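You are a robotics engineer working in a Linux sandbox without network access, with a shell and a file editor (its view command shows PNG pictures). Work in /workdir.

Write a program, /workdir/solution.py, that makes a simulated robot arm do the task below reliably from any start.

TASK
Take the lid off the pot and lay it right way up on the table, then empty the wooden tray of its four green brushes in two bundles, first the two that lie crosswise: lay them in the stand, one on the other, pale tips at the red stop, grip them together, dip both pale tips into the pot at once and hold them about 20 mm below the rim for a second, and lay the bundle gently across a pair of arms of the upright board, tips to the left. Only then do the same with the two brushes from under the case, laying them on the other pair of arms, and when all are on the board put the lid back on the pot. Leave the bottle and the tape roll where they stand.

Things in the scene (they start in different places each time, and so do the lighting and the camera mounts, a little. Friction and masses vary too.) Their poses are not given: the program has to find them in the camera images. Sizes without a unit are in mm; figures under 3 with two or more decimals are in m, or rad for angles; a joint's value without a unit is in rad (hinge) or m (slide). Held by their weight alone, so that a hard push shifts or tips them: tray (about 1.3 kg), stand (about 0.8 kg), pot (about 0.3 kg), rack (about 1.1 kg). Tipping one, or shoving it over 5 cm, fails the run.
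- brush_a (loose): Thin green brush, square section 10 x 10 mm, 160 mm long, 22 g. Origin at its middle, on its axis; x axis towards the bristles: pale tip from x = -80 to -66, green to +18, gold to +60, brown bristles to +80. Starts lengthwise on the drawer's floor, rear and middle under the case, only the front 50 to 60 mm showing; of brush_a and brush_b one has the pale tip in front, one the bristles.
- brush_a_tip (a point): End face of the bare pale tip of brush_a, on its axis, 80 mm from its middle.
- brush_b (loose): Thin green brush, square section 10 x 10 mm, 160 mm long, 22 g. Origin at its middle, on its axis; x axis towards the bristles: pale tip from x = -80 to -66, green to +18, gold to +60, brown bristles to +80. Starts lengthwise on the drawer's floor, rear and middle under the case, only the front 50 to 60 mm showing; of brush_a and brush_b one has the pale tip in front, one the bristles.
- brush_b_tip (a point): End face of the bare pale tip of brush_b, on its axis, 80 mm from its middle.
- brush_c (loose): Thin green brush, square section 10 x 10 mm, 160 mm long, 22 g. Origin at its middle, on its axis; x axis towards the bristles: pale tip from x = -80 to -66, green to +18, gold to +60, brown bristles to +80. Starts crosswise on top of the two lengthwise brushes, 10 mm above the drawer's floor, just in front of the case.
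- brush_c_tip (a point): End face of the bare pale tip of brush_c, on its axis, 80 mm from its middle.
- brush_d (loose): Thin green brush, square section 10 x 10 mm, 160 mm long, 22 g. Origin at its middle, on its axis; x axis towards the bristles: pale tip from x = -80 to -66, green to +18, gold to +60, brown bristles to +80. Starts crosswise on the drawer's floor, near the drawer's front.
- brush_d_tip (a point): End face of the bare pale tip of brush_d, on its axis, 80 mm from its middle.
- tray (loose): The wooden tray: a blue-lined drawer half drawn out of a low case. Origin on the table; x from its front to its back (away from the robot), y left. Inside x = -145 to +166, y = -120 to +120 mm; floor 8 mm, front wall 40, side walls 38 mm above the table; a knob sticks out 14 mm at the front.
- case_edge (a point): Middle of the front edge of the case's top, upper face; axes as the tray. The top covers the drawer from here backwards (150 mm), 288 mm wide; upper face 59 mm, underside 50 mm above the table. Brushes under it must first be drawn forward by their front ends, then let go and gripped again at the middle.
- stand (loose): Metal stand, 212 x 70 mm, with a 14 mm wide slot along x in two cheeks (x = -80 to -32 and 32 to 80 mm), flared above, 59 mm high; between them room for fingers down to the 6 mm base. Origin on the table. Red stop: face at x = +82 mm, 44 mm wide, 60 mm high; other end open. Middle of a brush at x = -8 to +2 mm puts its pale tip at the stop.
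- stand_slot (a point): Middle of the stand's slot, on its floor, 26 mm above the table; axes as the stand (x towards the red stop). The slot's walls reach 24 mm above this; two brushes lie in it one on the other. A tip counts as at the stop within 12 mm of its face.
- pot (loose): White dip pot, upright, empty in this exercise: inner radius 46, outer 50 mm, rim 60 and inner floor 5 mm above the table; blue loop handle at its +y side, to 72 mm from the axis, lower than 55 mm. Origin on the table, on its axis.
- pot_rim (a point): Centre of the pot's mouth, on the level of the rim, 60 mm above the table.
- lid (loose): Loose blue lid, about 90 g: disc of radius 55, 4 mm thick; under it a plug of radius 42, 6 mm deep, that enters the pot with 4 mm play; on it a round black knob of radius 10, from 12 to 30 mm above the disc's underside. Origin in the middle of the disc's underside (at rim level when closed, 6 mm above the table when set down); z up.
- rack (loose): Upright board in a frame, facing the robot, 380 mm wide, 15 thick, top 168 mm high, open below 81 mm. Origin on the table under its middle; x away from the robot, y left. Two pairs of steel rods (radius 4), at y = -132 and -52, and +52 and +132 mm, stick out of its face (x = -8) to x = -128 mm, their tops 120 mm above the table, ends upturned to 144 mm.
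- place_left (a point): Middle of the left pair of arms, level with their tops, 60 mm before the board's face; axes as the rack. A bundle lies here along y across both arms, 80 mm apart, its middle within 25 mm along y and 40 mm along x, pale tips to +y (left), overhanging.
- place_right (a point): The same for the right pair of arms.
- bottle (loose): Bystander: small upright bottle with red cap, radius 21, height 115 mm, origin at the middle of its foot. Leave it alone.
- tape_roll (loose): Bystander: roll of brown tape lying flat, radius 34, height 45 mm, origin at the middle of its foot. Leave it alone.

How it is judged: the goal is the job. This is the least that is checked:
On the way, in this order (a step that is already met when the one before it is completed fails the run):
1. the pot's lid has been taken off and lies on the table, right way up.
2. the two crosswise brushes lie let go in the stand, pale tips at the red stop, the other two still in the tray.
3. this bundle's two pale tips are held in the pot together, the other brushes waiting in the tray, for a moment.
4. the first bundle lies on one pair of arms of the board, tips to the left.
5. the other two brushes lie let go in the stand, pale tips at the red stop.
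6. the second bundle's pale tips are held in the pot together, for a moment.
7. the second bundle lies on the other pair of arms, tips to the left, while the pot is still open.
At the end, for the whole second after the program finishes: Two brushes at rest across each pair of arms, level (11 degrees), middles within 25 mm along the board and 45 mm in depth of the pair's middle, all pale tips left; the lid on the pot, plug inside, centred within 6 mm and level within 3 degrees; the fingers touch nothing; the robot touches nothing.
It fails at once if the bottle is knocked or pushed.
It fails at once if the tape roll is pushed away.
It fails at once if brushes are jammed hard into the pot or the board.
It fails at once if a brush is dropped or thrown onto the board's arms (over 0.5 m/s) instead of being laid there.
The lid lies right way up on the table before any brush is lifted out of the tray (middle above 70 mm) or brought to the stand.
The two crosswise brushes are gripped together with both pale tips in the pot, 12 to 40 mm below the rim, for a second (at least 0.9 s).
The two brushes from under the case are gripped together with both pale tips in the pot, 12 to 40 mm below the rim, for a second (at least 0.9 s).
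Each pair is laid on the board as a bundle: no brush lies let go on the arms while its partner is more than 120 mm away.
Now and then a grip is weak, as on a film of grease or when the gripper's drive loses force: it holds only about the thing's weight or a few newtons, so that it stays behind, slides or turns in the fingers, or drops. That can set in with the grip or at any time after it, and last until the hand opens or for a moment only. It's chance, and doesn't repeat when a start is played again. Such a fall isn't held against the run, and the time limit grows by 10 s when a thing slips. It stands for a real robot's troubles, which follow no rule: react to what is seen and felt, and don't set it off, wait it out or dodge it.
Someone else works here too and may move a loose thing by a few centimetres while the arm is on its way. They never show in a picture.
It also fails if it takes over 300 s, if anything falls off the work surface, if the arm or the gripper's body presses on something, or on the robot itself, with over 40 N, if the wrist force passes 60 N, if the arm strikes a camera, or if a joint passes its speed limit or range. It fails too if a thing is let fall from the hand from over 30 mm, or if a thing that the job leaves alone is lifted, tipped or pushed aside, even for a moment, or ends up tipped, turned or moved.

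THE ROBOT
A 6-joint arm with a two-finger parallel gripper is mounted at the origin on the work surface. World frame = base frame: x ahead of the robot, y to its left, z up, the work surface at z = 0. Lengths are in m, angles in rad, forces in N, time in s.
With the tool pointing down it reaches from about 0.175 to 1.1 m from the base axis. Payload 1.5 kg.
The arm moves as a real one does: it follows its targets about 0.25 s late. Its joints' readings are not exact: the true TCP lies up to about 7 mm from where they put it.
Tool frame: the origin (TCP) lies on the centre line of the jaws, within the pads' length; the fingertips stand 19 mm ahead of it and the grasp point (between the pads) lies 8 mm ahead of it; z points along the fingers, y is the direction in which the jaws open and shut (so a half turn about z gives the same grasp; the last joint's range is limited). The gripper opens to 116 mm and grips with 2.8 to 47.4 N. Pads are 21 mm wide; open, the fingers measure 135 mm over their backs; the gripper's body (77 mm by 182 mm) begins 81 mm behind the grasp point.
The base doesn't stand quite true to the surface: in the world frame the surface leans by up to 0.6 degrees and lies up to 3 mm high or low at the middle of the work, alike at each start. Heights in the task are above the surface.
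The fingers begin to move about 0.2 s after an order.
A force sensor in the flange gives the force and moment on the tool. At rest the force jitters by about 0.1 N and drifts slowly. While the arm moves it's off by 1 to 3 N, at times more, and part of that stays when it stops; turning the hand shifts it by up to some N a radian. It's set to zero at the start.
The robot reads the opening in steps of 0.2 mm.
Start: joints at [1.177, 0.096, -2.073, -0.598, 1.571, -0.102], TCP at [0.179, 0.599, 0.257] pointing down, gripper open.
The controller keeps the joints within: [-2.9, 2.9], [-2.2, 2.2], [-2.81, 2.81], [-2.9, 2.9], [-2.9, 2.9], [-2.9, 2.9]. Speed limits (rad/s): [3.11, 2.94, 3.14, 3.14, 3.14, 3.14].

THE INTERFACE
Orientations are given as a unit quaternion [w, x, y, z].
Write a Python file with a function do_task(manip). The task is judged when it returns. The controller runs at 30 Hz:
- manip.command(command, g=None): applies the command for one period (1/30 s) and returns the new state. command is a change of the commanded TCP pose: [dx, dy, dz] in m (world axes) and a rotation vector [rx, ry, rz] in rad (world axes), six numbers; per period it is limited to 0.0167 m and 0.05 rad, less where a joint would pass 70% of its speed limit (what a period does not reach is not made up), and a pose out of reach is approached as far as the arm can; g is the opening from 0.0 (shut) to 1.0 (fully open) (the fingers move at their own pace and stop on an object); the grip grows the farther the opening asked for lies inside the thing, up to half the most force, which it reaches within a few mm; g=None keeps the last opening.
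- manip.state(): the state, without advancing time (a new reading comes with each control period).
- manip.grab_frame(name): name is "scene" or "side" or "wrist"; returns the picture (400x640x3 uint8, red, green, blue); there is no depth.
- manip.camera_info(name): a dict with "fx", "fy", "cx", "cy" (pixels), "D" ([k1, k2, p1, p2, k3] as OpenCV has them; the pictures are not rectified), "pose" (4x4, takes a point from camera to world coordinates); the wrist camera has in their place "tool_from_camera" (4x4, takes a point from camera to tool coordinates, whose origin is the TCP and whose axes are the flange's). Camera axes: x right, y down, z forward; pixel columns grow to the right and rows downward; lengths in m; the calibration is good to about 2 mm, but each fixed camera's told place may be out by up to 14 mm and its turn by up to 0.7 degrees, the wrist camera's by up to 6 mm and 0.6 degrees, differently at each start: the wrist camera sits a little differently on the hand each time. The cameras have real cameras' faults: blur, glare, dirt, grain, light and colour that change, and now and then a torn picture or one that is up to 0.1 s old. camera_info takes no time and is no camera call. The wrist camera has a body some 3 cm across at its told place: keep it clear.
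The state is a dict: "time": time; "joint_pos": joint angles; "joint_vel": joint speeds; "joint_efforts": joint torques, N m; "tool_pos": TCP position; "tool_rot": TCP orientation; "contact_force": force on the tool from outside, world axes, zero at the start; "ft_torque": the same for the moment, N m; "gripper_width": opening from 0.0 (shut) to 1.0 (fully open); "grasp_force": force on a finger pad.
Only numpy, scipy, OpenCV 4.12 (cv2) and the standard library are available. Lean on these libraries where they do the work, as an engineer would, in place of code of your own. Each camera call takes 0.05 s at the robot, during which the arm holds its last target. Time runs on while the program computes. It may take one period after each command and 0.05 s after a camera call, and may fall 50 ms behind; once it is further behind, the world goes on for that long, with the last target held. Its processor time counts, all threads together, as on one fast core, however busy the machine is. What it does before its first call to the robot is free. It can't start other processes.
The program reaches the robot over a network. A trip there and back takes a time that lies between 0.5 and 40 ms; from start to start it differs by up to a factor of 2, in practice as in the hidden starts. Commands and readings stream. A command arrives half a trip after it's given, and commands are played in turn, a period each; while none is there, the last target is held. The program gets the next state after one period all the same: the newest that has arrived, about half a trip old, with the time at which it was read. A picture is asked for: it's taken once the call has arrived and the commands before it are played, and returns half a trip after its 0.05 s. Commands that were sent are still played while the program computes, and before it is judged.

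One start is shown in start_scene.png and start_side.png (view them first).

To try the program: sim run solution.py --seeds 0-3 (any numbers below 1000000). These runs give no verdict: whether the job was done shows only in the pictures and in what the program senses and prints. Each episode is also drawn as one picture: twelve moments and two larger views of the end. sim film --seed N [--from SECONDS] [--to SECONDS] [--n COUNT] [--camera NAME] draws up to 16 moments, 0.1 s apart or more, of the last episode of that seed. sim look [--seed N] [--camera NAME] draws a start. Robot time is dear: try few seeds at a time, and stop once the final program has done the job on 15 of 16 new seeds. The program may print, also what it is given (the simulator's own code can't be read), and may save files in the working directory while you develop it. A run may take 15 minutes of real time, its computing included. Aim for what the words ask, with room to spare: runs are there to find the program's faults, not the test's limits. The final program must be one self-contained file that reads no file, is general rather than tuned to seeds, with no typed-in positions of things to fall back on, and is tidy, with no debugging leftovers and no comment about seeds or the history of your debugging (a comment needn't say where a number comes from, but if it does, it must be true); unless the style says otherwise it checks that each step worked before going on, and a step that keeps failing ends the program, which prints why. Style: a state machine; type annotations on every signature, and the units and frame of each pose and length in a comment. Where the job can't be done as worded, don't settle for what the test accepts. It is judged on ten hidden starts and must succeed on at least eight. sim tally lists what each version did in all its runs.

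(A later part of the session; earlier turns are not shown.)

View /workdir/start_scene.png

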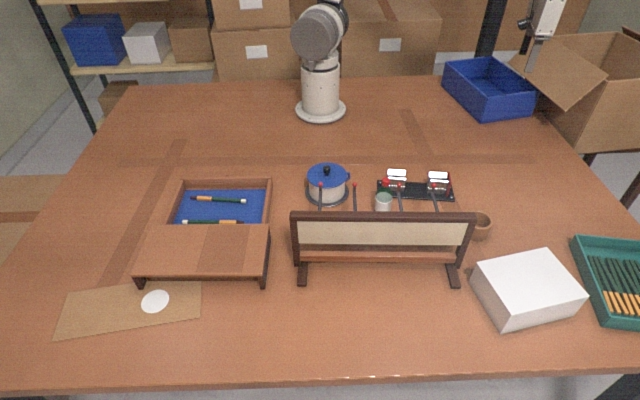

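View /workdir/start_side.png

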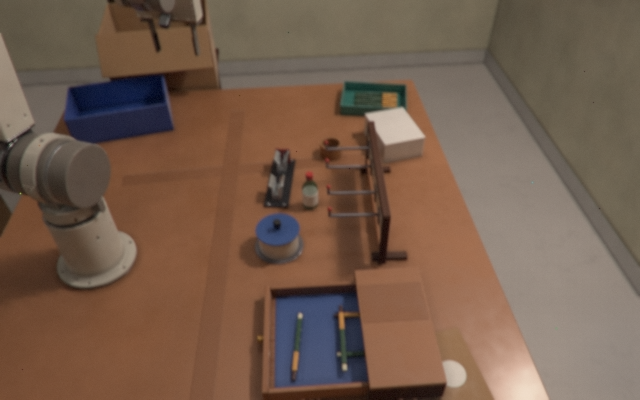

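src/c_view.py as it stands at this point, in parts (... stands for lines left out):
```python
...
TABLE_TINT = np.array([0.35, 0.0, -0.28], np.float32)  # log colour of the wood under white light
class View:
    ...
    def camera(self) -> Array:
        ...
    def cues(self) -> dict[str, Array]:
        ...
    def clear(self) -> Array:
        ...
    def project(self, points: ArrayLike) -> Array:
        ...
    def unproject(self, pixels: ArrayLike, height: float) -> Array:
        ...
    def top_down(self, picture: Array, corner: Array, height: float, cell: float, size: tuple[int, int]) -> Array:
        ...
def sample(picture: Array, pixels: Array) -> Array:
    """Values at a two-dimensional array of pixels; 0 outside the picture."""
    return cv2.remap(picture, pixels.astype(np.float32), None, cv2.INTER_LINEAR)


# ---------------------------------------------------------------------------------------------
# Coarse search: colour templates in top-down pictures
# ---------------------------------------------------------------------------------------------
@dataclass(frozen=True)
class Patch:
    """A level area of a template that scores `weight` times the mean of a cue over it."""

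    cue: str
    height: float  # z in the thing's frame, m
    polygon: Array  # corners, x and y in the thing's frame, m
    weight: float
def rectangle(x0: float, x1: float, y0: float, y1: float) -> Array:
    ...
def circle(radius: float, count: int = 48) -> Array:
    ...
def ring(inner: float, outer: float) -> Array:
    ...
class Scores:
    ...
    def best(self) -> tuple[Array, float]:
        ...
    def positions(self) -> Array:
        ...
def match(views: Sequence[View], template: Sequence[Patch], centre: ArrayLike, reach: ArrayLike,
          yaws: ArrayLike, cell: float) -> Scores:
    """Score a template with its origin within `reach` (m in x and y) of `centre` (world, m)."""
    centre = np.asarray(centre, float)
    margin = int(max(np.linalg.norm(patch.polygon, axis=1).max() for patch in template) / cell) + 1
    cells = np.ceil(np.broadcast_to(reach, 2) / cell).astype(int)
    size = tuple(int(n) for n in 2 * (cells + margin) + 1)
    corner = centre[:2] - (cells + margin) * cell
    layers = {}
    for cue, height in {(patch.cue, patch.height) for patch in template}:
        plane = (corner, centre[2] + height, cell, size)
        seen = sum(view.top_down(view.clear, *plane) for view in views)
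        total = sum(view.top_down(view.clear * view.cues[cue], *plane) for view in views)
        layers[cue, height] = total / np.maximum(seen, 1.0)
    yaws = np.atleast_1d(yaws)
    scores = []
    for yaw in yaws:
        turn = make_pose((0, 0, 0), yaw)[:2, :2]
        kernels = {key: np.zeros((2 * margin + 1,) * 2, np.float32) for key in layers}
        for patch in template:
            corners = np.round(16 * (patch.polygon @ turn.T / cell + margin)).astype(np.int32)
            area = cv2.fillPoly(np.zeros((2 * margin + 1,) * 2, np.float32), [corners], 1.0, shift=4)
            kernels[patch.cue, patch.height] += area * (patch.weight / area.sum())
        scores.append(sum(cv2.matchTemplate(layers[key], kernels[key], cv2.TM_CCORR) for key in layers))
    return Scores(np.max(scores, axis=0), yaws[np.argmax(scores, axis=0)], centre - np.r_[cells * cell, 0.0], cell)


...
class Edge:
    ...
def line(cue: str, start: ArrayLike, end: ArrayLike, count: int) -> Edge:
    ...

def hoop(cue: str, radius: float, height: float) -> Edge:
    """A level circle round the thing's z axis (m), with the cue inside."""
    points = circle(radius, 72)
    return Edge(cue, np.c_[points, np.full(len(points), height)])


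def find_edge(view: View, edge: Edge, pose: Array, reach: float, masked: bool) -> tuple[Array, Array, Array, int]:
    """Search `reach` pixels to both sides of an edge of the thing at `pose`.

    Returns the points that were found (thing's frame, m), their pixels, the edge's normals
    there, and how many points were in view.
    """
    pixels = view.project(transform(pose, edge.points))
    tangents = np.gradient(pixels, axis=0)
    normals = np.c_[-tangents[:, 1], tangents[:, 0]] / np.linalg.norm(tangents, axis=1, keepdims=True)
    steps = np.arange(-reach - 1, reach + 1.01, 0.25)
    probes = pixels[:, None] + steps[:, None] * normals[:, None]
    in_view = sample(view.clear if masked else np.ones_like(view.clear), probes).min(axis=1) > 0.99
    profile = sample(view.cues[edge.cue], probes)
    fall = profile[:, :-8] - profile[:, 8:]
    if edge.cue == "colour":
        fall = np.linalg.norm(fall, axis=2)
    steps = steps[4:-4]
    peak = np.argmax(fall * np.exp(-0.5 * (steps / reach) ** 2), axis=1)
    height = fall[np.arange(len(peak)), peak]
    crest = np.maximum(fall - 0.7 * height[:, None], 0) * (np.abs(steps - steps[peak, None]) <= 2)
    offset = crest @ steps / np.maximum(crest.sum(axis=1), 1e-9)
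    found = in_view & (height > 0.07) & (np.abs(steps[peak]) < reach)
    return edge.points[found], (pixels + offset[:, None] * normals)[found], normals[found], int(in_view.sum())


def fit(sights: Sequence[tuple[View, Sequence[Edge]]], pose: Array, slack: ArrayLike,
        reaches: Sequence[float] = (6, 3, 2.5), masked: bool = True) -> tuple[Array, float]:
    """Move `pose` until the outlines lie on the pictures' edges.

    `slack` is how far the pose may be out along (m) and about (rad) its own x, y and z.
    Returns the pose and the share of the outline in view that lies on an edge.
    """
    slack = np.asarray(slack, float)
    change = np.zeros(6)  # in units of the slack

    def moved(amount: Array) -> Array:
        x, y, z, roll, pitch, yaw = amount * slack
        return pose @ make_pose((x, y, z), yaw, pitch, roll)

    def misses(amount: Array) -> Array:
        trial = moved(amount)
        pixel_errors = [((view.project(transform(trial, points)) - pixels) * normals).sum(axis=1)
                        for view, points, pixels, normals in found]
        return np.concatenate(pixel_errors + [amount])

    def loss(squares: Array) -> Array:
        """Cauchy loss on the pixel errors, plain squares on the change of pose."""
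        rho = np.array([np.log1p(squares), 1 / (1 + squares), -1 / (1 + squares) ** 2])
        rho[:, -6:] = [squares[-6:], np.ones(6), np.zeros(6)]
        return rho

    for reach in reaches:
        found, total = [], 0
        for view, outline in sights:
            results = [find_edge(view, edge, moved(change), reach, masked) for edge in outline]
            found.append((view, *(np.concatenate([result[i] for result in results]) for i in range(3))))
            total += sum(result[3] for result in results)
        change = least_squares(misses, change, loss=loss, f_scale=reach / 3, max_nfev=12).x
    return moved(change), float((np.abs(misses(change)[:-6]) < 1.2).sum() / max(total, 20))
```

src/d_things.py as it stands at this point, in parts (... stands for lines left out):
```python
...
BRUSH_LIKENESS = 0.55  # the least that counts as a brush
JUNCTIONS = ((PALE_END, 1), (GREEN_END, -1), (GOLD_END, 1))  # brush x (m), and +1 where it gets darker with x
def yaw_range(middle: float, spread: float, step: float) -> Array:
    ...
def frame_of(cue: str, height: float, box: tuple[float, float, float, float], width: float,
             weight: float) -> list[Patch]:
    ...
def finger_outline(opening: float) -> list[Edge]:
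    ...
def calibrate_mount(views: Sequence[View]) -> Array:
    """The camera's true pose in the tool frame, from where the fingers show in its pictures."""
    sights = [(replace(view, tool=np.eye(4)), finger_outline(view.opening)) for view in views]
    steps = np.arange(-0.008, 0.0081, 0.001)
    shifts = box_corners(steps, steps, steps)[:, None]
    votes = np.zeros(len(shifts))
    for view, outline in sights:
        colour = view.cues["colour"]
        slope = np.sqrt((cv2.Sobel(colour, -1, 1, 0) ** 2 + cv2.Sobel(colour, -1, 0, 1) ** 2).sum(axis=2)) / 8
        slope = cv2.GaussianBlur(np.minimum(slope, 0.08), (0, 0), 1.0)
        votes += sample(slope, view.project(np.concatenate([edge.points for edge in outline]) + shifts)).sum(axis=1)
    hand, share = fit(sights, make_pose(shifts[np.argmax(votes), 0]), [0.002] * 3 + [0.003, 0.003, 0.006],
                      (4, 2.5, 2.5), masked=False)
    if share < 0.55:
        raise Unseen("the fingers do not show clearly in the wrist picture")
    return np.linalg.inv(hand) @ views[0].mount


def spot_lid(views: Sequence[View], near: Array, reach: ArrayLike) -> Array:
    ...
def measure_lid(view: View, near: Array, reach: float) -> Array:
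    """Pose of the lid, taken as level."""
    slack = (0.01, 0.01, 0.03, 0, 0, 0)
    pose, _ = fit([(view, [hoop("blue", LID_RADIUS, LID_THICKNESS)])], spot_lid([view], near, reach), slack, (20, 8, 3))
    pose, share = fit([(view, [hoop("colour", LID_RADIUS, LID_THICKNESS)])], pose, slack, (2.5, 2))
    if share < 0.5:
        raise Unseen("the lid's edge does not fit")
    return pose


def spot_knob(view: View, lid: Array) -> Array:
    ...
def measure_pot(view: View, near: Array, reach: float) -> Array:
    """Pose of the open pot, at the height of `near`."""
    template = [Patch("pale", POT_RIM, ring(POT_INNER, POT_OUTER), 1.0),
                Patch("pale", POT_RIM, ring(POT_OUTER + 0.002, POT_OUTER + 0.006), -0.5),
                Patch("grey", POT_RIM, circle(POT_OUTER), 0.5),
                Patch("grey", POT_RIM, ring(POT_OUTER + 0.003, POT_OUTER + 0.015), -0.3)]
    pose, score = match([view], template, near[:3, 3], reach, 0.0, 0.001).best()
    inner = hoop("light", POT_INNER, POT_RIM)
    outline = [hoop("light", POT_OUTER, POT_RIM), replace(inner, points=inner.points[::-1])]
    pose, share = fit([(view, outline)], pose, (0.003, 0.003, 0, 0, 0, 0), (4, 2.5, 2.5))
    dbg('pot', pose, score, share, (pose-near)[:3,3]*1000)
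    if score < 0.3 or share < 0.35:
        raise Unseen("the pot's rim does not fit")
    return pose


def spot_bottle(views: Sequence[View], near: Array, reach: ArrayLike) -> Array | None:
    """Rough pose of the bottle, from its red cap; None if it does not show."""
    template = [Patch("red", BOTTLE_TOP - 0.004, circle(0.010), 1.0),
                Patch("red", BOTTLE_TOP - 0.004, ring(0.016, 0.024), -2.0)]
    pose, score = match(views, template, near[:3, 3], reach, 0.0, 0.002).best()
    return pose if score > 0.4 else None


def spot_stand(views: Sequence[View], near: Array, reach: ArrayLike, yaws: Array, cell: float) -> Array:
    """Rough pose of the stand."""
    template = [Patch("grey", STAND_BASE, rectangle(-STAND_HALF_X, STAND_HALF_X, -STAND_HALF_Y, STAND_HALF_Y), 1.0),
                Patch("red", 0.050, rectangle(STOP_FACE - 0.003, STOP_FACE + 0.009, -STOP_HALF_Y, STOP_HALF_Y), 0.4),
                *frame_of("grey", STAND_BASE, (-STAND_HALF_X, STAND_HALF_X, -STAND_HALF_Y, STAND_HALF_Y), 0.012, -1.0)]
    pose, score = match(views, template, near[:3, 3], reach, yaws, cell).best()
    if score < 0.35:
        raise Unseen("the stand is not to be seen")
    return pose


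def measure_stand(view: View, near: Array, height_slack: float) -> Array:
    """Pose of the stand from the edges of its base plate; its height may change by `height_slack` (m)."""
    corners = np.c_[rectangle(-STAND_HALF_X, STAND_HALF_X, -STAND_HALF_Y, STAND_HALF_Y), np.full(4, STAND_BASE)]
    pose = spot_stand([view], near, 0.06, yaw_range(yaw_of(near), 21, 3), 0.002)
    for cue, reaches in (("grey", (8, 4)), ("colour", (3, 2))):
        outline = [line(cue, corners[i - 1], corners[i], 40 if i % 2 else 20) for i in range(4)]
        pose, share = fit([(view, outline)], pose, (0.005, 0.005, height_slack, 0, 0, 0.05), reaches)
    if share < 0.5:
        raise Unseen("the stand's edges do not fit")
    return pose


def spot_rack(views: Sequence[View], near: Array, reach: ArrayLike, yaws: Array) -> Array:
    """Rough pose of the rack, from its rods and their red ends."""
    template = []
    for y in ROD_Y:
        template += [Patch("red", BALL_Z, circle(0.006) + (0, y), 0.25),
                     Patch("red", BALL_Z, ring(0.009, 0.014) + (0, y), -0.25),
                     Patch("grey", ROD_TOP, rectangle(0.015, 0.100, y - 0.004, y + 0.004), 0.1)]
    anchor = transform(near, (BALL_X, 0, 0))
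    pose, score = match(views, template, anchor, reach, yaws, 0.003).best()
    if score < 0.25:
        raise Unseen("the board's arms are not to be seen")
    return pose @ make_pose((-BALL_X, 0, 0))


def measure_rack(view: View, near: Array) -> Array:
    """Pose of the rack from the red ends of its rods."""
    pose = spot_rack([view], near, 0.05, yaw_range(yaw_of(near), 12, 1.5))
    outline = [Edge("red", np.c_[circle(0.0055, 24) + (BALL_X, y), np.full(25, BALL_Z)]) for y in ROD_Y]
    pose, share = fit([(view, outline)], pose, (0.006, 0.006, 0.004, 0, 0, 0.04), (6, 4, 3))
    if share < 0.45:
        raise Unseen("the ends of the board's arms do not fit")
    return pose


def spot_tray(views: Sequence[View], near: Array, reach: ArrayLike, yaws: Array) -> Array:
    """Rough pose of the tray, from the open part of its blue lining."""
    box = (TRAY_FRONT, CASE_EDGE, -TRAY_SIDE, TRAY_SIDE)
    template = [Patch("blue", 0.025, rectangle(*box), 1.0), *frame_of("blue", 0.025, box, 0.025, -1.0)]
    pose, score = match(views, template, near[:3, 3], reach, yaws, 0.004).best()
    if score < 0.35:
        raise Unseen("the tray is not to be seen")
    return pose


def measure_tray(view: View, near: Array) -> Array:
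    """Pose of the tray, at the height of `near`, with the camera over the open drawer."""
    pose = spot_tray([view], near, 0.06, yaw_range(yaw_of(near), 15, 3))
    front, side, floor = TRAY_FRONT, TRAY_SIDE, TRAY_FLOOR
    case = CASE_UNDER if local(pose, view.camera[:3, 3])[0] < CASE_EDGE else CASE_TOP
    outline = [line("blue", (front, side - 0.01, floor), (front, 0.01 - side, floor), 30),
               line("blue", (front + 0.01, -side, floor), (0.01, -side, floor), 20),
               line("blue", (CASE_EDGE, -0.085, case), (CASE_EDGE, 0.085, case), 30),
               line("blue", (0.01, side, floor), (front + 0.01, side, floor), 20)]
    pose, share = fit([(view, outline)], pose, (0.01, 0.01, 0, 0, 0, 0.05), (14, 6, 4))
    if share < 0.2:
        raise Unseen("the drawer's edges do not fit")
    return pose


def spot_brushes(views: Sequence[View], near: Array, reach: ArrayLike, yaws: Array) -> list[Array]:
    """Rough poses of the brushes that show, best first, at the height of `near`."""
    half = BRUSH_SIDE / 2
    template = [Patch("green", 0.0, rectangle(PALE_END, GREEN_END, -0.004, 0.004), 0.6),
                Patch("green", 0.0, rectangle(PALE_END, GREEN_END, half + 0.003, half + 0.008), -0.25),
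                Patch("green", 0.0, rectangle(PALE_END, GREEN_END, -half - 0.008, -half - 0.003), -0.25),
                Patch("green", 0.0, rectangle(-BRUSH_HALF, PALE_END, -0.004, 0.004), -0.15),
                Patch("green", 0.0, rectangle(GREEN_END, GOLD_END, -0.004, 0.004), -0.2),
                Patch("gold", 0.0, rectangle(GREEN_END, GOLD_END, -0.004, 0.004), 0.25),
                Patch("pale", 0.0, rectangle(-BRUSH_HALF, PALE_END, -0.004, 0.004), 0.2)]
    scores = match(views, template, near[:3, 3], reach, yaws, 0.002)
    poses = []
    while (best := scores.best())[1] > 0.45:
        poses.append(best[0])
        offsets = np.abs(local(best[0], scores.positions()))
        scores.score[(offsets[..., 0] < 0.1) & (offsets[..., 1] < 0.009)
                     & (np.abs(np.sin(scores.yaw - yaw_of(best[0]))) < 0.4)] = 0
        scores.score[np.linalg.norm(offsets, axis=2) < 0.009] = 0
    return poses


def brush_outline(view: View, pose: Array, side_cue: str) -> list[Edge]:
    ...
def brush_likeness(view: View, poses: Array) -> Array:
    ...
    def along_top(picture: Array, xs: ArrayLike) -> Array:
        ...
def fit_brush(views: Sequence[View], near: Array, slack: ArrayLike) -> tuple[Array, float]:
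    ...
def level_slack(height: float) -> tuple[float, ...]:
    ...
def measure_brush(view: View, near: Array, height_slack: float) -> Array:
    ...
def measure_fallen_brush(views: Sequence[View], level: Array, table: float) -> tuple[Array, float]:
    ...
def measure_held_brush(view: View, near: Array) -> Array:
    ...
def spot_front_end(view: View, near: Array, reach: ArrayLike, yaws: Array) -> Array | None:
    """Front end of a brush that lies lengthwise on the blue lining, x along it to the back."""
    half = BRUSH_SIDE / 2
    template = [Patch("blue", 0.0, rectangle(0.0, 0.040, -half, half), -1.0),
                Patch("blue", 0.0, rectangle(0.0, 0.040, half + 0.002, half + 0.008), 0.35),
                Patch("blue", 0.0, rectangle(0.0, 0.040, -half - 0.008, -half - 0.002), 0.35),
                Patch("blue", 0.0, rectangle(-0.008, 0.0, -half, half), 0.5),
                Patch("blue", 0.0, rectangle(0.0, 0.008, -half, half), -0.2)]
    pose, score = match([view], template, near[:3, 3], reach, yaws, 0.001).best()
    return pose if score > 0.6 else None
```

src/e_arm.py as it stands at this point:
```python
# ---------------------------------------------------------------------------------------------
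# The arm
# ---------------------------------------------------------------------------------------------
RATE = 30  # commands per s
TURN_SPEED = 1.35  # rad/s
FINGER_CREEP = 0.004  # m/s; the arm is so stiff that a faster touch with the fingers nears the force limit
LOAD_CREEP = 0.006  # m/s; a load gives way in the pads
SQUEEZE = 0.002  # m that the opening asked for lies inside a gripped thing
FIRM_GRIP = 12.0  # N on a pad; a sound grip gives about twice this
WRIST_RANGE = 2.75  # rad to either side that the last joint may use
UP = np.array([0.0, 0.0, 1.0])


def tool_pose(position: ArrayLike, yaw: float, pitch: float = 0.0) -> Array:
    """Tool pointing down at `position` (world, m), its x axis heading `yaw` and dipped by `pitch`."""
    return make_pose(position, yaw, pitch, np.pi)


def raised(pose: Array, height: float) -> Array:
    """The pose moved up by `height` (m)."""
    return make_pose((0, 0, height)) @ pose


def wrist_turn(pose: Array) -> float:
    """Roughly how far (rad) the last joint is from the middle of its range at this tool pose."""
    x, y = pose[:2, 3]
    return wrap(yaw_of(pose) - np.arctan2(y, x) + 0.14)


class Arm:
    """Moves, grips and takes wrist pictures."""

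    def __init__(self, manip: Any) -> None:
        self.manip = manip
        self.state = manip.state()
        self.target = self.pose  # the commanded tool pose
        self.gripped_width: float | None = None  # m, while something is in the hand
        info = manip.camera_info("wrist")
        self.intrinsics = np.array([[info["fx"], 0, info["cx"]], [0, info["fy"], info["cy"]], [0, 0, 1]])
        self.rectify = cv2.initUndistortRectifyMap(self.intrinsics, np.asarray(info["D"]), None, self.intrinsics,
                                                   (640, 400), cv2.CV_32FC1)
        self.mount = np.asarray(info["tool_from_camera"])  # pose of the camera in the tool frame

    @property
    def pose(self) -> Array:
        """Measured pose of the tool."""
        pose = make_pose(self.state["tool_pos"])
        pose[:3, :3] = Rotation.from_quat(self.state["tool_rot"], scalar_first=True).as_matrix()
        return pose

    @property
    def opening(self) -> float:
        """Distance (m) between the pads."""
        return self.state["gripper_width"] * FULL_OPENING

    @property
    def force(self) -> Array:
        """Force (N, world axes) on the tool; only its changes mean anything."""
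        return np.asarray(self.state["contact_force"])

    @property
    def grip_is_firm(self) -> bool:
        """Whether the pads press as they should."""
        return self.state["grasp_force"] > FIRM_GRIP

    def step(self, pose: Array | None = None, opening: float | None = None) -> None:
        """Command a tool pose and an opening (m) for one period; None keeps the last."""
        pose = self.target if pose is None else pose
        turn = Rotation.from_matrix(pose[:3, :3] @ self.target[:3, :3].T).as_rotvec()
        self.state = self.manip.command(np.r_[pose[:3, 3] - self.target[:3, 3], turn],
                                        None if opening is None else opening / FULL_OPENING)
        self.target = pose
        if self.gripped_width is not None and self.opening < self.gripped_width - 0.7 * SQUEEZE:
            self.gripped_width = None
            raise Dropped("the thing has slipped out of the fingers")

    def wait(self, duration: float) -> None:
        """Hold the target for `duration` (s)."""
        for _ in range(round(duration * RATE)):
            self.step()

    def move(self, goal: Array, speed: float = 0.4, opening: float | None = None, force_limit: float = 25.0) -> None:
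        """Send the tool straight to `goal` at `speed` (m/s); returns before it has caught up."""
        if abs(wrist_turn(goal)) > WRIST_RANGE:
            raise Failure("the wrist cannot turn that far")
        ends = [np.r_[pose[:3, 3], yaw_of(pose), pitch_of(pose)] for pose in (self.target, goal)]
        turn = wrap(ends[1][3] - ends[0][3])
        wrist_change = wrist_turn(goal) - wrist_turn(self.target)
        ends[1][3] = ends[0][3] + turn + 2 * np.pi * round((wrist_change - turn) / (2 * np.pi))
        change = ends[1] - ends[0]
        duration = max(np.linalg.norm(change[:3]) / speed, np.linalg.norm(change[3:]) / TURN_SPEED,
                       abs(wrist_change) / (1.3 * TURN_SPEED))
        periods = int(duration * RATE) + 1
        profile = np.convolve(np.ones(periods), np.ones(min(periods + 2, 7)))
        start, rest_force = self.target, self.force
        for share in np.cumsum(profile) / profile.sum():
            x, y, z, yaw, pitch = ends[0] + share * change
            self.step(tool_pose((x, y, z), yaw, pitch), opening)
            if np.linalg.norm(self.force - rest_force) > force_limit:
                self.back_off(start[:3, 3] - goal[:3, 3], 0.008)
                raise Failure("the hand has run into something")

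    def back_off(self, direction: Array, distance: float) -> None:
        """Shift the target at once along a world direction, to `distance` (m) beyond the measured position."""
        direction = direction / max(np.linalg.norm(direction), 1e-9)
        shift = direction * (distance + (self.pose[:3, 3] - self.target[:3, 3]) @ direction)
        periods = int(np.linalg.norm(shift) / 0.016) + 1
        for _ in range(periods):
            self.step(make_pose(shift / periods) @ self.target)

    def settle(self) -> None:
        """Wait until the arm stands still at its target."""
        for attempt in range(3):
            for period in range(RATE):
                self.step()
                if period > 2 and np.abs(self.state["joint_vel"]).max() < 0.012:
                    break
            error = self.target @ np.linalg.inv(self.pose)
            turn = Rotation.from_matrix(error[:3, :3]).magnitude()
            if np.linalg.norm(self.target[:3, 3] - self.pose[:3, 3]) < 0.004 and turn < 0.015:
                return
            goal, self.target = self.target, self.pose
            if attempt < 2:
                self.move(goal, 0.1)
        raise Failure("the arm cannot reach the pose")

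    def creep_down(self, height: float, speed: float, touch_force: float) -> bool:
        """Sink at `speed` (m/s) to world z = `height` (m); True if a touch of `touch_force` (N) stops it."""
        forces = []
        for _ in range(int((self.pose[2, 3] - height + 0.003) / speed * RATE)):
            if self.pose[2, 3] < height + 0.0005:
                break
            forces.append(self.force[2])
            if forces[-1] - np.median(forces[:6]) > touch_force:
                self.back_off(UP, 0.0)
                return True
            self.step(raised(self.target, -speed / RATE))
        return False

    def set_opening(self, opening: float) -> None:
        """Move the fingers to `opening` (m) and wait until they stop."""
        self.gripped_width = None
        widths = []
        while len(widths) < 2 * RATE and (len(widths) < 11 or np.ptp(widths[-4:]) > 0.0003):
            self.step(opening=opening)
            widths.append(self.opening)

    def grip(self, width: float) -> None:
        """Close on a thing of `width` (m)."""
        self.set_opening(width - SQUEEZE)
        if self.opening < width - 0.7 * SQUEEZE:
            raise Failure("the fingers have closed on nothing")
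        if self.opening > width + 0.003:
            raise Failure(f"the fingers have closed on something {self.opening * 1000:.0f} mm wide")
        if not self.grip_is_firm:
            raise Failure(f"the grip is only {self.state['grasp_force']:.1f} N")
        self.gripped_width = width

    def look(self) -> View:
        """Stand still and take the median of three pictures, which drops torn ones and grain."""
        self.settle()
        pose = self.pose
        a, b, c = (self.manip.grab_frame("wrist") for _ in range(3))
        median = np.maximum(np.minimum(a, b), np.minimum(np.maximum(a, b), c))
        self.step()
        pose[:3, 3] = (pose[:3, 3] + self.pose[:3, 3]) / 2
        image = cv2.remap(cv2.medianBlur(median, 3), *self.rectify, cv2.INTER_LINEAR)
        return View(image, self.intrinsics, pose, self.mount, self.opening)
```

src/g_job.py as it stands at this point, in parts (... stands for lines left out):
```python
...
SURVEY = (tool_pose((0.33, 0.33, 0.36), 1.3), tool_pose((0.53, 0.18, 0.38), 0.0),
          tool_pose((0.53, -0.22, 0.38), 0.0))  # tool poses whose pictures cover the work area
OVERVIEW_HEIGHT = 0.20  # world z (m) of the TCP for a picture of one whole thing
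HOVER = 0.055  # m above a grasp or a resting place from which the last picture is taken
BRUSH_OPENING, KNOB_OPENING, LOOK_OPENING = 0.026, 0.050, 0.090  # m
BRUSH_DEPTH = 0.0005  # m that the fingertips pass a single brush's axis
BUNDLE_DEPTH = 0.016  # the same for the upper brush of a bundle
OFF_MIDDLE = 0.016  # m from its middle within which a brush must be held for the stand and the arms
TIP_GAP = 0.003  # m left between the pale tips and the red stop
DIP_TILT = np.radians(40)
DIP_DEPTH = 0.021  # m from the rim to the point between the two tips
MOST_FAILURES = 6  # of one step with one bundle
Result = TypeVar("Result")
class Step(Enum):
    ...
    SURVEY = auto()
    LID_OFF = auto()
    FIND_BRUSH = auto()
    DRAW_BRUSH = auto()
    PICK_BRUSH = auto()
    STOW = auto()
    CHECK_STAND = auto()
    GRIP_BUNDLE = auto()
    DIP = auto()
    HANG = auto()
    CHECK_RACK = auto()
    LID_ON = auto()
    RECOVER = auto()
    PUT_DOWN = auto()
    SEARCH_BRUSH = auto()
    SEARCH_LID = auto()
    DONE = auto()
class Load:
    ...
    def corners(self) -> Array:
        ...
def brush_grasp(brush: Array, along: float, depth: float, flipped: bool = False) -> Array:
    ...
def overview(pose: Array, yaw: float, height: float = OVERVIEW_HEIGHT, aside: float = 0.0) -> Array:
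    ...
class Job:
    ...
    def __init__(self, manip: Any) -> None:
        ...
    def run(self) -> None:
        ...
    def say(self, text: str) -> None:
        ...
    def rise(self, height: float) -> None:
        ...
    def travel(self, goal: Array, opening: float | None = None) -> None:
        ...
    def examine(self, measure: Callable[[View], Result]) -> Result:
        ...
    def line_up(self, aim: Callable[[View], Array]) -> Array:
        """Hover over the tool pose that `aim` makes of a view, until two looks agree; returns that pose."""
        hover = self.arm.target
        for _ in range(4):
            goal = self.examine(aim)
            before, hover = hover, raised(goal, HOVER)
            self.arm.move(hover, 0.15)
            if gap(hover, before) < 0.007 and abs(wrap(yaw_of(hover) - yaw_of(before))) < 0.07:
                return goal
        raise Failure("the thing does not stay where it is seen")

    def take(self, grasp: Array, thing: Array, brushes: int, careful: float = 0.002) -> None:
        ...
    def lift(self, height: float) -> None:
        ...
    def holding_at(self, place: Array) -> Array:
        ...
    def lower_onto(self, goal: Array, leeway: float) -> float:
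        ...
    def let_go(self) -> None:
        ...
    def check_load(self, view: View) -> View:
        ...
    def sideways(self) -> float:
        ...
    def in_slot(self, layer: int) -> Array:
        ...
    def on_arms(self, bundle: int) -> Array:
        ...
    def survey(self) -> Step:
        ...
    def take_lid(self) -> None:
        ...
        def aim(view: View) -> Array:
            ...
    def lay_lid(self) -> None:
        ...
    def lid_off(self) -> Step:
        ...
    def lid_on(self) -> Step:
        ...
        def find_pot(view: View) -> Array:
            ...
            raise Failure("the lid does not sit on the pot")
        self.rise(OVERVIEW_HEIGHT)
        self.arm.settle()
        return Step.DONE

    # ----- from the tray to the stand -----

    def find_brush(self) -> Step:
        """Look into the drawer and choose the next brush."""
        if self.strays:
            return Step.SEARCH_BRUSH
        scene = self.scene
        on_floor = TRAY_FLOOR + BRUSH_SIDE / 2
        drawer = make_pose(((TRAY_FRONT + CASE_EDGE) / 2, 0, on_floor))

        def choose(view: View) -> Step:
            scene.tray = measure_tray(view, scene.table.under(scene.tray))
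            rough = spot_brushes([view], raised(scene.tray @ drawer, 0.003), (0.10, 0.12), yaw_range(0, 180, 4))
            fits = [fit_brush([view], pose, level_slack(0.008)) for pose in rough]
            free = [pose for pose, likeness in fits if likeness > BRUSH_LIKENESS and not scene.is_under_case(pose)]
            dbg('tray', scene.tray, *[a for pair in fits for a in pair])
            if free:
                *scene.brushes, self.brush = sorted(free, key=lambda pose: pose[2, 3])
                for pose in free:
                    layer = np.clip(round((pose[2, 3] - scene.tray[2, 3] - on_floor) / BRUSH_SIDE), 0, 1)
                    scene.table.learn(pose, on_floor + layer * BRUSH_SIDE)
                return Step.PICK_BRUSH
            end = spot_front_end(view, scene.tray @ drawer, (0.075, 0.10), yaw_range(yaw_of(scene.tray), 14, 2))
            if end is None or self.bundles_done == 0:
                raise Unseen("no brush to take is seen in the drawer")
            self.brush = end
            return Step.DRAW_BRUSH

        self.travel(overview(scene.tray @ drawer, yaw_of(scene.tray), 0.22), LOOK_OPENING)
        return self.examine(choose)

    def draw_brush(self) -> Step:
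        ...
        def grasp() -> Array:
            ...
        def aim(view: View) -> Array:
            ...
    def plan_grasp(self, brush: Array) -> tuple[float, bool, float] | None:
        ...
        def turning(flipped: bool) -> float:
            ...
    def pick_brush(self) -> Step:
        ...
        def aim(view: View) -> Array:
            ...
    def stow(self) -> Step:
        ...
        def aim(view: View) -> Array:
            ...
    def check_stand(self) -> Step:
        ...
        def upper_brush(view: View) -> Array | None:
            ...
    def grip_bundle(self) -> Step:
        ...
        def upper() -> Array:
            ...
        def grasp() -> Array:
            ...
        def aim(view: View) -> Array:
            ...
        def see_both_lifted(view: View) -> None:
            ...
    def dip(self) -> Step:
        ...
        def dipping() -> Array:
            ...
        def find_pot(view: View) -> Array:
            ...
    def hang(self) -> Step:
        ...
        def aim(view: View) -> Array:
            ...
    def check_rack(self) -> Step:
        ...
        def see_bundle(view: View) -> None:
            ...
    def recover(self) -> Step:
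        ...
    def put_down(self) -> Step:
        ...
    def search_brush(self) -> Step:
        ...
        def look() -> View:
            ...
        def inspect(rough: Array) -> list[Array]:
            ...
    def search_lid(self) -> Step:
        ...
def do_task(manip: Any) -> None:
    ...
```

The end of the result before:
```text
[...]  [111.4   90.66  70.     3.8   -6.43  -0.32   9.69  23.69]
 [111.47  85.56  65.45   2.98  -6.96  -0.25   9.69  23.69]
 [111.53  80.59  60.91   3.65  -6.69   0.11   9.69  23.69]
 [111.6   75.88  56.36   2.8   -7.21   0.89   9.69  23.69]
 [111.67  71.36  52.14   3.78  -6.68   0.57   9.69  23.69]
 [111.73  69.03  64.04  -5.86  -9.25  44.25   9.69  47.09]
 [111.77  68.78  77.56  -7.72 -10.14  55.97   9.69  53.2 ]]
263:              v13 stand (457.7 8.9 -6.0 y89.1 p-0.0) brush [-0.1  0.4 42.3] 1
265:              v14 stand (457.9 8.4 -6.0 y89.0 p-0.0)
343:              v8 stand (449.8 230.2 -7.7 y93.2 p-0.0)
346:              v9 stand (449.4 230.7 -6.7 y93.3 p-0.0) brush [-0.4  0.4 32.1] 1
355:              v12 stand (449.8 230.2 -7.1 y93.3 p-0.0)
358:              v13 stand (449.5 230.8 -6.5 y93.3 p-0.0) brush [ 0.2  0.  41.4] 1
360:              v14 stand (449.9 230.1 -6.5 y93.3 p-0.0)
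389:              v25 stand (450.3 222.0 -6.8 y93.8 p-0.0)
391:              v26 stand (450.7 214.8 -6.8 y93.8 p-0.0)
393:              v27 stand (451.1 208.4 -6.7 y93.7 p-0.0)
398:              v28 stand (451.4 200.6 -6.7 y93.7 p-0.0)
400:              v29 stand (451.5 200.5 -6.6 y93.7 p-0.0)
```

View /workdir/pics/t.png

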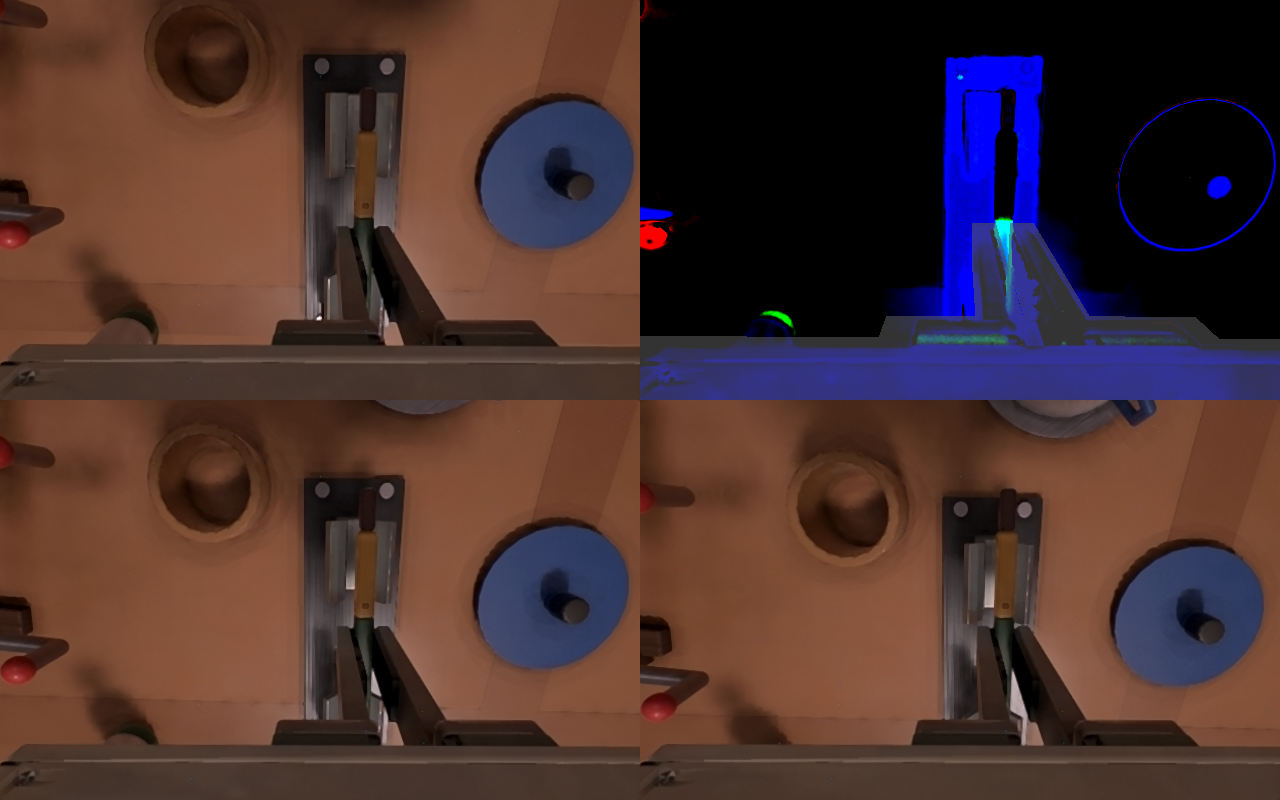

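```bash
cd /workdir && python3 - <<'EOF'
s=open('src/c_view.py').read()
s=s.replace('''"""A level area of a template that scores `weight` times the mean of a cue over it."""''','''"""A level area of a template. It scores `weight` times the mean of (cue - 0.5), and 0 where hidden."""''')
s=s.replace("view.top_down(view.clear * view.cues[cue], *plane)","view.top_down(view.clear * (view.cues[cue] - 0.5), *plane)")
s=s.replace('''masked: bool = True) -> tuple[Array, float]:''','''masked: bool = True) -> tuple[Array, Array]:''')
s=s.replace("    Returns the pose and the share of the outline in view that lies on an edge.\n","    Returns the pose and, for each line of the outlines, the share of its points that lie on an edge.\n")
a=s.index("    for reach in reaches:\n        found, total")
s=s[:a]+'''    for reach in reaches:
        hits = [[find_edge(view, edge, moved(change), reach, masked) for edge in outline] for view, outline in sights]
        found = [(view, *map(np.concatenate, zip(*view_hits))) for (view, _), view_hits in zip(sights, hits)]
        change = least_squares(misses, change, loss=loss, f_scale=reach / 3, max_nfev=12).x
    ends = np.cumsum([len(points) for view_hits in hits for points, _, _ in view_hits])
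    on_edge = np.split(np.abs(misses(change)) < tolerance, ends)[:-1]
    sizes = [len(edge.points) for _, outline in sights for edge in outline]
    return moved(change), np.array([part.sum() for part in on_edge]) / sizes


'''
s=s.replace("    slack = np.asarray(slack, float)\n","    slack = np.asarray(slack, float)\n    tolerance = reaches[-1] / 2  # pixels\n")
s=s.replace("masked: bool) -> tuple[Array, Array, Array, int]:","masked: bool) -> tuple[Array, Array, Array]:").replace(", normals[found], int(in_view.sum())",", normals[found]")
s=s.replace('''    Returns the points that were found (thing's frame, m), their pixels, the edge's normals
    there, and how many points were in view.
''','''    Returns the points that were found (thing's frame, m), their pixels and the edge's normals there.
''')
open('src/c_view.py','w').write(s)
s=open('src/d_things.py').read()
s=s.replace("    if share < 0.55:\n","    if share.mean() < 0.55:\n")
s=s.replace('''    if share < 0.5:
        raise Unseen("the lid's edge''','''    if share[0] < 0.4:
        raise Unseen("the lid's edge''')
s=s.replace("if score < 0.3 or share < 0.35:","if score < 0.3 or share.mean() < 0.35:")
s=s.replace('''    if share < 0.5:
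        raise Unseen("the stand's edges''','''    if share[0::2].max() < 0.45 or share[1::2].sum() < 0.6:
        raise Unseen("the stand's edges''')
s=s.replace('''    if score < 0.35:
        raise Unseen("the stand is''','''    if score < 0.25:
        raise Unseen("the stand is''')
s=s.replace("circle(0.006) + (0, y), 0.25),","circle(0.0035) + (0, y), 0.25),").replace("y - 0.004, y + 0.004), 0.1)]","y - 0.002, y + 0.002), 0.1)]")
s=s.replace('''    if score < 0.25:
        raise Unseen("the board's arms''','''    if score < 0.15:
        raise Unseen("the board's arms''')
s=s.replace("anchor, reach, yaws, 0.003)","anchor, reach, yaws, 0.002)")
s=s.replace('''    if share < 0.45:
        raise Unseen("the ends''','''    if np.sum(share > 0.4) < 2:
        raise Unseen("the ends''')
s=s.replace('''    if share < 0.2:
        raise Unseen("the drawer''','''    if share[0::2].max() < 0.4 or share[1::2].max() < 0.4:
        raise Unseen("the drawer''')
s=s.replace("(best := scores.best())[1] > 0.45","(best := scores.best())[1] > 0.35").replace("return pose if score > 0.6 else None","return pose if score > 0.6 else None")
s=s.replace("    return pose if score > 0.4 else None","    return pose if score > 0.9 else None").replace('circle(0.010), 1.0),','circle(0.009), 1.0),')
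open('src/d_things.py','w').write(s)
s=open('src/e_arm.py').read()
a=s.index("    def settle(");b=s.index("    def creep_down(")
s=s[:a]+'''    def settle(self) -> None:
        """Wait until the arm stands still at its target, making up for motion that the controller left out."""
        for _ in range(2):
            for period in range(int(1.2 * RATE)):
                self.step()
                distance = np.linalg.norm(self.target[:3, 3] - self.pose[:3, 3])
                turn = Rotation.from_matrix(self.target[:3, :3] @ self.pose[:3, :3].T).magnitude()
                if period > 5 and distance < 0.003 and turn < 0.015 and np.abs(self.state["joint_vel"]).max() < 0.012:
                    return
            goal, self.target = self.target, self.pose
            self.move(goal, 0.1)
        self.wait(1.0)
        self.target = self.pose
        raise Failure("the arm cannot reach the pose")

'''+s[b:]
open('src/e_arm.py','w').write(s)
s=open('src/g_job.py').read()
s=s.replace("gap(hover, before) < 0.007","gap(hover, before) < 0.005")
open('src/g_job.py','w').write(s)
EOF
cat > dev/replay.py <<'EOF'
exec(open('dev/ld.py').read())
np.set_printoptions(precision=2,suppress=True,linewidth=200)
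_m=Scores.best; rec=[]
def best(self):
    r=_m(self); rec.append('s%.2f'%r[1]); return r
Scores.best=best
_fit=fit
def fit(*a,**k):
    r=_fit(*a,**k); sh[:]=[r[1]]; return r
sh=[]
def T(name,fn):
    rec.clear();sh.clear()
    try: r=fn(); t=f(r) if isinstance(r,np.ndarray) else str(r)
    except Failure as e: r=None;t='FAIL '+str(e)
    print('  ',name,t,*rec[:4],*sh); return r
C=make_pose(WORK_CENTRE)
def held(v,n):
    return replace(v,hidden=(transform(v.tool@np.linalg.inv(brush_grasp(np.eye(4),0,.016 if n==2 else .001)),BRUSH_BODY),))
kinds=sys.argv[1].split(',')
for n in map(int,sys.argv[2:]):
    V,L=load(n);print(n);S=V[:3]
    say=T if 'survey' in kinds else (lambda a,fn:fn())
    lid=say('lid',lambda:spot_lid(S,raised(C,.06),WORK_REACH));tr=say('tray',lambda:spot_tray(S,C,WORK_REACH,yaw_range(0,40,5)))
    st=say('stand',lambda:spot_stand(S,C,WORK_REACH,yaw_range(0,180,10),.004));ra=say('rack',lambda:spot_rack(S,C@make_pose((.128,0,0)),WORK_REACH,yaw_range(0,30,2)))
    say('bottle',lambda:spot_bottle(S,C,WORK_REACH))
    st=raised(st,-.0065);ra=raised(ra,-.006);tr=raised(tr,-.003)
    for k,v in enumerate(V):
        h=held(v,1) if v.opening<.012 else v
        if 'stand' in kinds and gap(v.tool,st)<.09 and v.tool[2,3]<.21: T('v%d stand'%k,lambda:measure_stand(h,st,0 if v.tool[2,3]<.17 else .004))
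        if 'rack' in kinds and v.opening<.012 and v.tool[0,3]>.58 and v.tool[1,3]>-.1: T('v%d rack'%k,lambda:measure_rack(h,ra))
        if 'tray' in kinds and 'find_brush' in v.who: T('v%d tray'%k,lambda:measure_tray(v,tr))
EOF
python3 dev/replay.py survey,stand,rack,tray 232600 232585 232892 232887
```

```text
232600
   lid (422.0 24.0 60.0 y0.0 p-0.0) s0.96
   tray (568.0 -280.0 0.0 y-5.0 p0.0) s0.75
   stand (448.0 232.0 0.0 y90.0 p-0.0) s0.42
   rack (713.9 79.5 0.0 y-2.0 p-0.0) s0.45
   bottle (618.0 354.0 0.0 y0.0 p-0.0) s1.25
   v6 tray (569.8 -284.0 -3.0 y-3.6 p-0.0) s0.74 [0.   1.   0.87 1.  ]
   v8 stand (449.8 230.0 -6.5 y93.3 p-0.0) s0.35 [0.   0.57 0.95 0.95]
   v9 stand (449.4 230.7 -6.7 y93.3 p-0.0) s0.55 [0.85 1.   0.8  1.  ]
   v10 tray (570.1 -284.4 -3.0 y-3.8 p-0.0) s0.78 [0.   1.   0.83 0.85]
   v12 stand (449.8 230.2 -6.5 y93.3 p-0.0) s0.37 [0.   0.57 1.   0.97]
   v13 stand (449.5 230.8 -6.6 y93.3 p-0.0) s0.54 [0.85 1.   0.8  1.  ]
   v14 stand (449.9 230.0 -6.5 y93.3 p-0.0) s0.41 [0.2  0.7  1.   0.93]
   v15 stand (449.6 230.8 -6.1 y93.3 p-0.0) s0.58 [0.9 1.  0.8 1. ]
   v19 rack (711.4 75.4 -7.9 y-3.7 p-0.0) s0.50 [0.   0.   0.8  0.68]
   v21 tray (570.3 -284.3 -3.0 y-3.7 p-0.0) s0.82 [0.   1.   0.87 0.95]
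   v23 tray (570.2 -284.4 -3.0 y-3.7 p-0.0) s0.79 [0.   1.   0.93 1.  ]
   v25 stand (449.8 229.8 -6.5 y93.8 p-0.0) s0.46 [1.   0.88 0.   0.5 ]
   v26 stand (449.7 229.9 -6.5 y93.8 p-0.0) s0.46 [1.   0.72 0.   0.45]
   v27 stand (449.6 229.8 -6.5 y93.8 p-0.0) s0.44 [0.85 0.88 0.   0.42]
   v28 stand (449.7 227.8 -6.5 y93.7 p-0.0) s0.43 [0.45 0.72 0.   0.42]
   v29 stand FAIL the stand's edges do not fit s0.42 [0.   0.78 0.   0.45]
232585
   lid (430.0 250.0 60.0 y0.0 p-0.0) s0.94
   tray (576.0 -296.0 0.0 y-5.0 p0.0) s0.76
   stand (456.0 8.0 0.0 y90.0 p-0.0) s0.65
   rack (729.7 86.9 0.0 y4.0 p-0.0) s0.46
   bottle (542.0 152.0 0.0 y0.0 p-0.0) s1.23
   v6 tray (576.1 -301.3 -3.0 y-6.7 p-0.0) s0.77 [0.  1.  0.9 1. ]
   v8 stand (457.8 8.5 -6.5 y89.0 p-0.0) s0.46 [0.   0.35 1.   0.97]
   v9 stand (457.6 8.8 -6.2 y89.1 p-0.0) s0.75 [0.8  0.78 0.95 0.95]
   v10 tray (576.0 -301.3 -3.0 y-6.6 p-0.0) s0.80 [0.  1.  0.9 1. ]
   v12 stand (457.8 8.7 -6.5 y89.0 p-0.0) s0.46 [0.   0.5  1.   0.97]
   v13 stand (457.7 8.9 -6.0 y89.1 p-0.0) s0.74 [0.8  0.9  0.95 0.93]
   v14 stand (457.9 8.5 -6.5 y89.0 p-0.0) s0.48 [0.05 0.62 1.   0.93]
   v15 stand (457.4 9.1 -5.9 y89.1 p-0.0) s0.79 [0.8  0.72 1.   0.85]
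   v19 rack (723.9 80.6 -8.5 y2.0 p-0.0) s0.41 [0.   0.   0.56 0.56]
   v20 rack (724.4 82.8 -7.3 y2.2 p-0.0) s0.37 [0.   0.   0.52 0.48]
   v21 rack (723.9 79.0 -11.2 y1.8 p-0.0) s0.34 [0.   0.   0.52 0.56]
   v22 rack (724.1 81.2 -7.3 y2.0 p-0.0) s0.40 [0.   0.   0.52 0.6 ]
   v23 rack (724.5 83.2 -8.1 y2.3 p-0.0) s0.39 [0.   0.   0.48 0.52]
   v24 rack (727.1 83.0 -15.4 y3.4 p-0.0) s0.35 [0.   0.   0.76 0.6 ]
   v25 rack (724.0 80.9 -8.4 y2.1 p-0.0) s0.40 [0.   0.   0.52 0.64]
   v26 rack (724.1 82.1 -9.7 y2.3 p-0.0) s0.38 [0.   0.   0.6  0.52]
   v27 rack (724.0 79.2 -12.3 y1.9 p-0.0) s0.34 [0.   0.   0.48 0.6 ]
   v28 rack (724.2 81.7 -6.7 y2.1 p-0.0) s0.40 [0.   0.   0.52 0.6 ]
   v29 rack (724.1 82.6 -8.4 y2.2 p-0.0) s0.38 [0.   0.   0.44 0.44]
   v30 rack (724.0 79.6 -12.1 y1.9 p-0.0) s0.35 [0.  0.  0.6 0.6]
   v31 rack (724.2 81.7 -6.7 y2.1 p-0.0) s0.40 [0.   0.   0.48 0.64]
   v32 rack (724.1 82.6 -10.1 y2.3 p-0.0) s0.38 [0.   0.   0.44 0.48]
   v33 rack (724.3 79.4 -11.0 y2.0 p-0.0) s0.34 [0.   0.   0.48 0.56]
   v34 rack (723.9 80.9 -7.8 y1.9 p-0.0) s0.39 [0.   0.   0.48 0.56]
   v35 rack (723.5 81.5 -10.1 y2.0 p-0.0) s0.38 [0.   0.   0.48 0.44]
   v36 rack (724.2 79.8 -11.4 y2.1 p-0.0) s0.35 [0.   0.   0.56 0.56]
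232892
   lid (454.0 246.0 60.0 y0.0 p-0.0) s0.91
   tray (540.0 -300.0 0.0 y-5.0 p0.0) s0.56
   stand (436.0 24.0 0.0 y80.0 p-0.0) s0.62
   rack (718.0 112.0 0.0 y0.0 p-0.0) s0.39
   bottle (540.0 150.0 0.0 y0.0 p-0.0) s0.90
   v6 tray (538.4 -308.0 -3.0 y-5.9 p-0.0) s0.64 [1.  1.  0.8 0. ]
   v8 stand (450.7 12.4 -6.5 y85.2 p-0.0) s0.40 [0.   0.72 0.95 0.6 ]
   v9 stand (450.5 12.8 -6.5 y85.1 p-0.0) s0.34 [0.15 0.6  0.9  1.  ]
   v10 stand (450.7 13.5 -6.0 y85.2 p-0.0) s0.61 [0.8 1.  0.8 1. ]
   v11 tray (538.6 -308.2 -3.0 y-5.9 p-0.0) s0.69 [1.   1.   0.83 0.  ]
   v13 stand (450.7 12.7 -6.5 y85.1 p-0.0) s0.36 [0.15 0.6  0.95 1.  ]
   v14 stand (450.7 13.6 -5.8 y85.2 p-0.0) s0.59 [0.8 1.  0.8 1. ]
   v15 stand (450.7 12.6 -6.5 y85.1 p-0.0) s0.44 [0.1 0.7 1.  1. ]
   v16 stand (450.8 13.6 -4.7 y85.2 p-0.0) s0.64 [0.7  0.97 0.8  1.  ]
   v20 rack (719.6 105.6 -7.6 y-1.9 p-0.0) s0.49 [0.   0.   0.92 0.72]
   v22 tray (538.6 -308.2 -3.0 y-5.8 p-0.0) s0.74 [1.  1.  0.8 0.1]
   v24 tray (538.6 -308.3 -3.0 y-5.9 p-0.0) s0.71 [1.   1.   0.93 0.05]
   v26 stand (450.7 12.7 -6.5 y85.2 p-0.0) s0.37 [0.15 0.57 1.   1.  ]
   v27 stand (450.8 13.5 -6.0 y85.1 p-0.0) s0.61 [0.8 1.  0.8 1. ]
   v28 tray (538.6 -308.4 -3.0 y-5.9 p-0.0) s0.76 [1.   1.   0.93 0.1 ]
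   v30 tray (539.3 -309.2 -3.0 y-6.0 p-0.0) s0.76 [1.   1.   0.93 0.1 ]
   v32 tray (539.0 -308.7 -3.0 y-6.0 p-0.0) s0.76 [1.   1.   0.93 0.05]
   v34 tray (539.2 -308.7 -3.0 y-6.0 p-0.0) s0.77 [1.   1.   0.93 0.  ]
   v36 tray (539.2 -308.8 -3.0 y-6.0 p-0.0) s0.77 [1.   1.   0.93 0.  ]
   v38 tray (539.3 -308.8 -3.0 y-6.0 p-0.0) s0.76 [1.   1.   0.93 0.  ]
232887
   lid (460.0 -12.0 60.0 y0.0 p-0.0) s0.96
   tray (524.0 -308.0 0.0 y0.0 p-0.0) s0.73
   stand (436.0 248.0 0.0 y100.0 p-0.0) s0.65
   rack (717.9 114.5 0.0 y2.0 p-0.0) s0.63
   bottle (538.0 154.0 0.0 y0.0 p-0.0) s1.27
   v6 tray (529.6 -311.6 -3.0 y0.6 p-0.0) s0.75 [0.   1.   0.83 1.  ]
   v8 stand (422.2 266.0 -6.5 y98.4 p-0.0) s0.52 [0.25 0.05 0.95 0.9 ]
   v9 stand (421.9 265.7 -6.5 y98.4 p-0.0) s0.41 [0.25 0.53 0.95 0.68]
   v10 stand (421.4 266.1 -7.2 y98.6 p-0.0) s0.66 [0.85 1.   0.9  0.47]
   v11 tray (529.4 -311.4 -3.0 y0.6 p-0.0) s0.79 [0.   1.   0.83 1.  ]
   v13 stand (422.0 265.7 -6.5 y98.4 p-0.0) s0.43 [0.2  0.55 0.95 0.8 ]
   v14 stand (421.3 266.1 -7.2 y98.6 p-0.0) s0.66 [0.85 1.   0.95 0.57]
   v15 stand (421.9 265.8 -6.5 y98.4 p-0.0) s0.46 [0.15 0.7  0.95 0.75]
   v16 stand (421.3 266.0 -7.1 y98.7 p-0.0) s0.69 [0.9  0.95 0.95 0.47]
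   v20 rack (716.7 108.1 -9.5 y-0.5 p-0.0) s0.45 [0.   0.   0.68 0.84]
   v21 rack (719.4 111.7 -8.9 y0.8 p-0.0) s0.58 [0.   0.   0.96 0.8 ]
   v23 tray (529.5 -311.5 -3.0 y0.4 p-0.0) s0.83 [0.   1.   0.83 1.  ]
   v25 tray (529.9 -311.6 -3.0 y0.5 p-0.0) s0.81 [0.  1.  0.9 1. ]
   v27 stand (421.6 266.4 -6.5 y98.7 p-0.0) s0.53 [0.8  1.   0.   0.35]
   v28 stand (421.7 264.2 -10.1 y98.6 p-0.0) s0.75 [0.95 1.   0.75 0.72]
   v29 tray (529.8 -311.5 -3.0 y0.5 p-0.0) s0.84 [0.  1.  0.9 1. ]
   v31 tray (530.0 -311.9 -3.0 y0.6 p-0.0) s0.85 [0.  1.  0.9 1. ]
   v33 tray (530.0 -311.9 -3.0 y0.5 p-0.0) s0.85 [0.  1.  0.9 1. ]
   v35 tray (530.3 -311.8 -3.0 y0.6 p-0.0) s0.85 [0.  1.  0.9 1. ]
   v37 tray (530.0 -311.9 -3.0 y0.5 p-0.0) s0.85 [0.  1.  0.9 1. ]
   v39 tray (530.0 -311.9 -3.0 y0.5 p-0.0) s0.85 [0.  1.  0.9 1. ]
```

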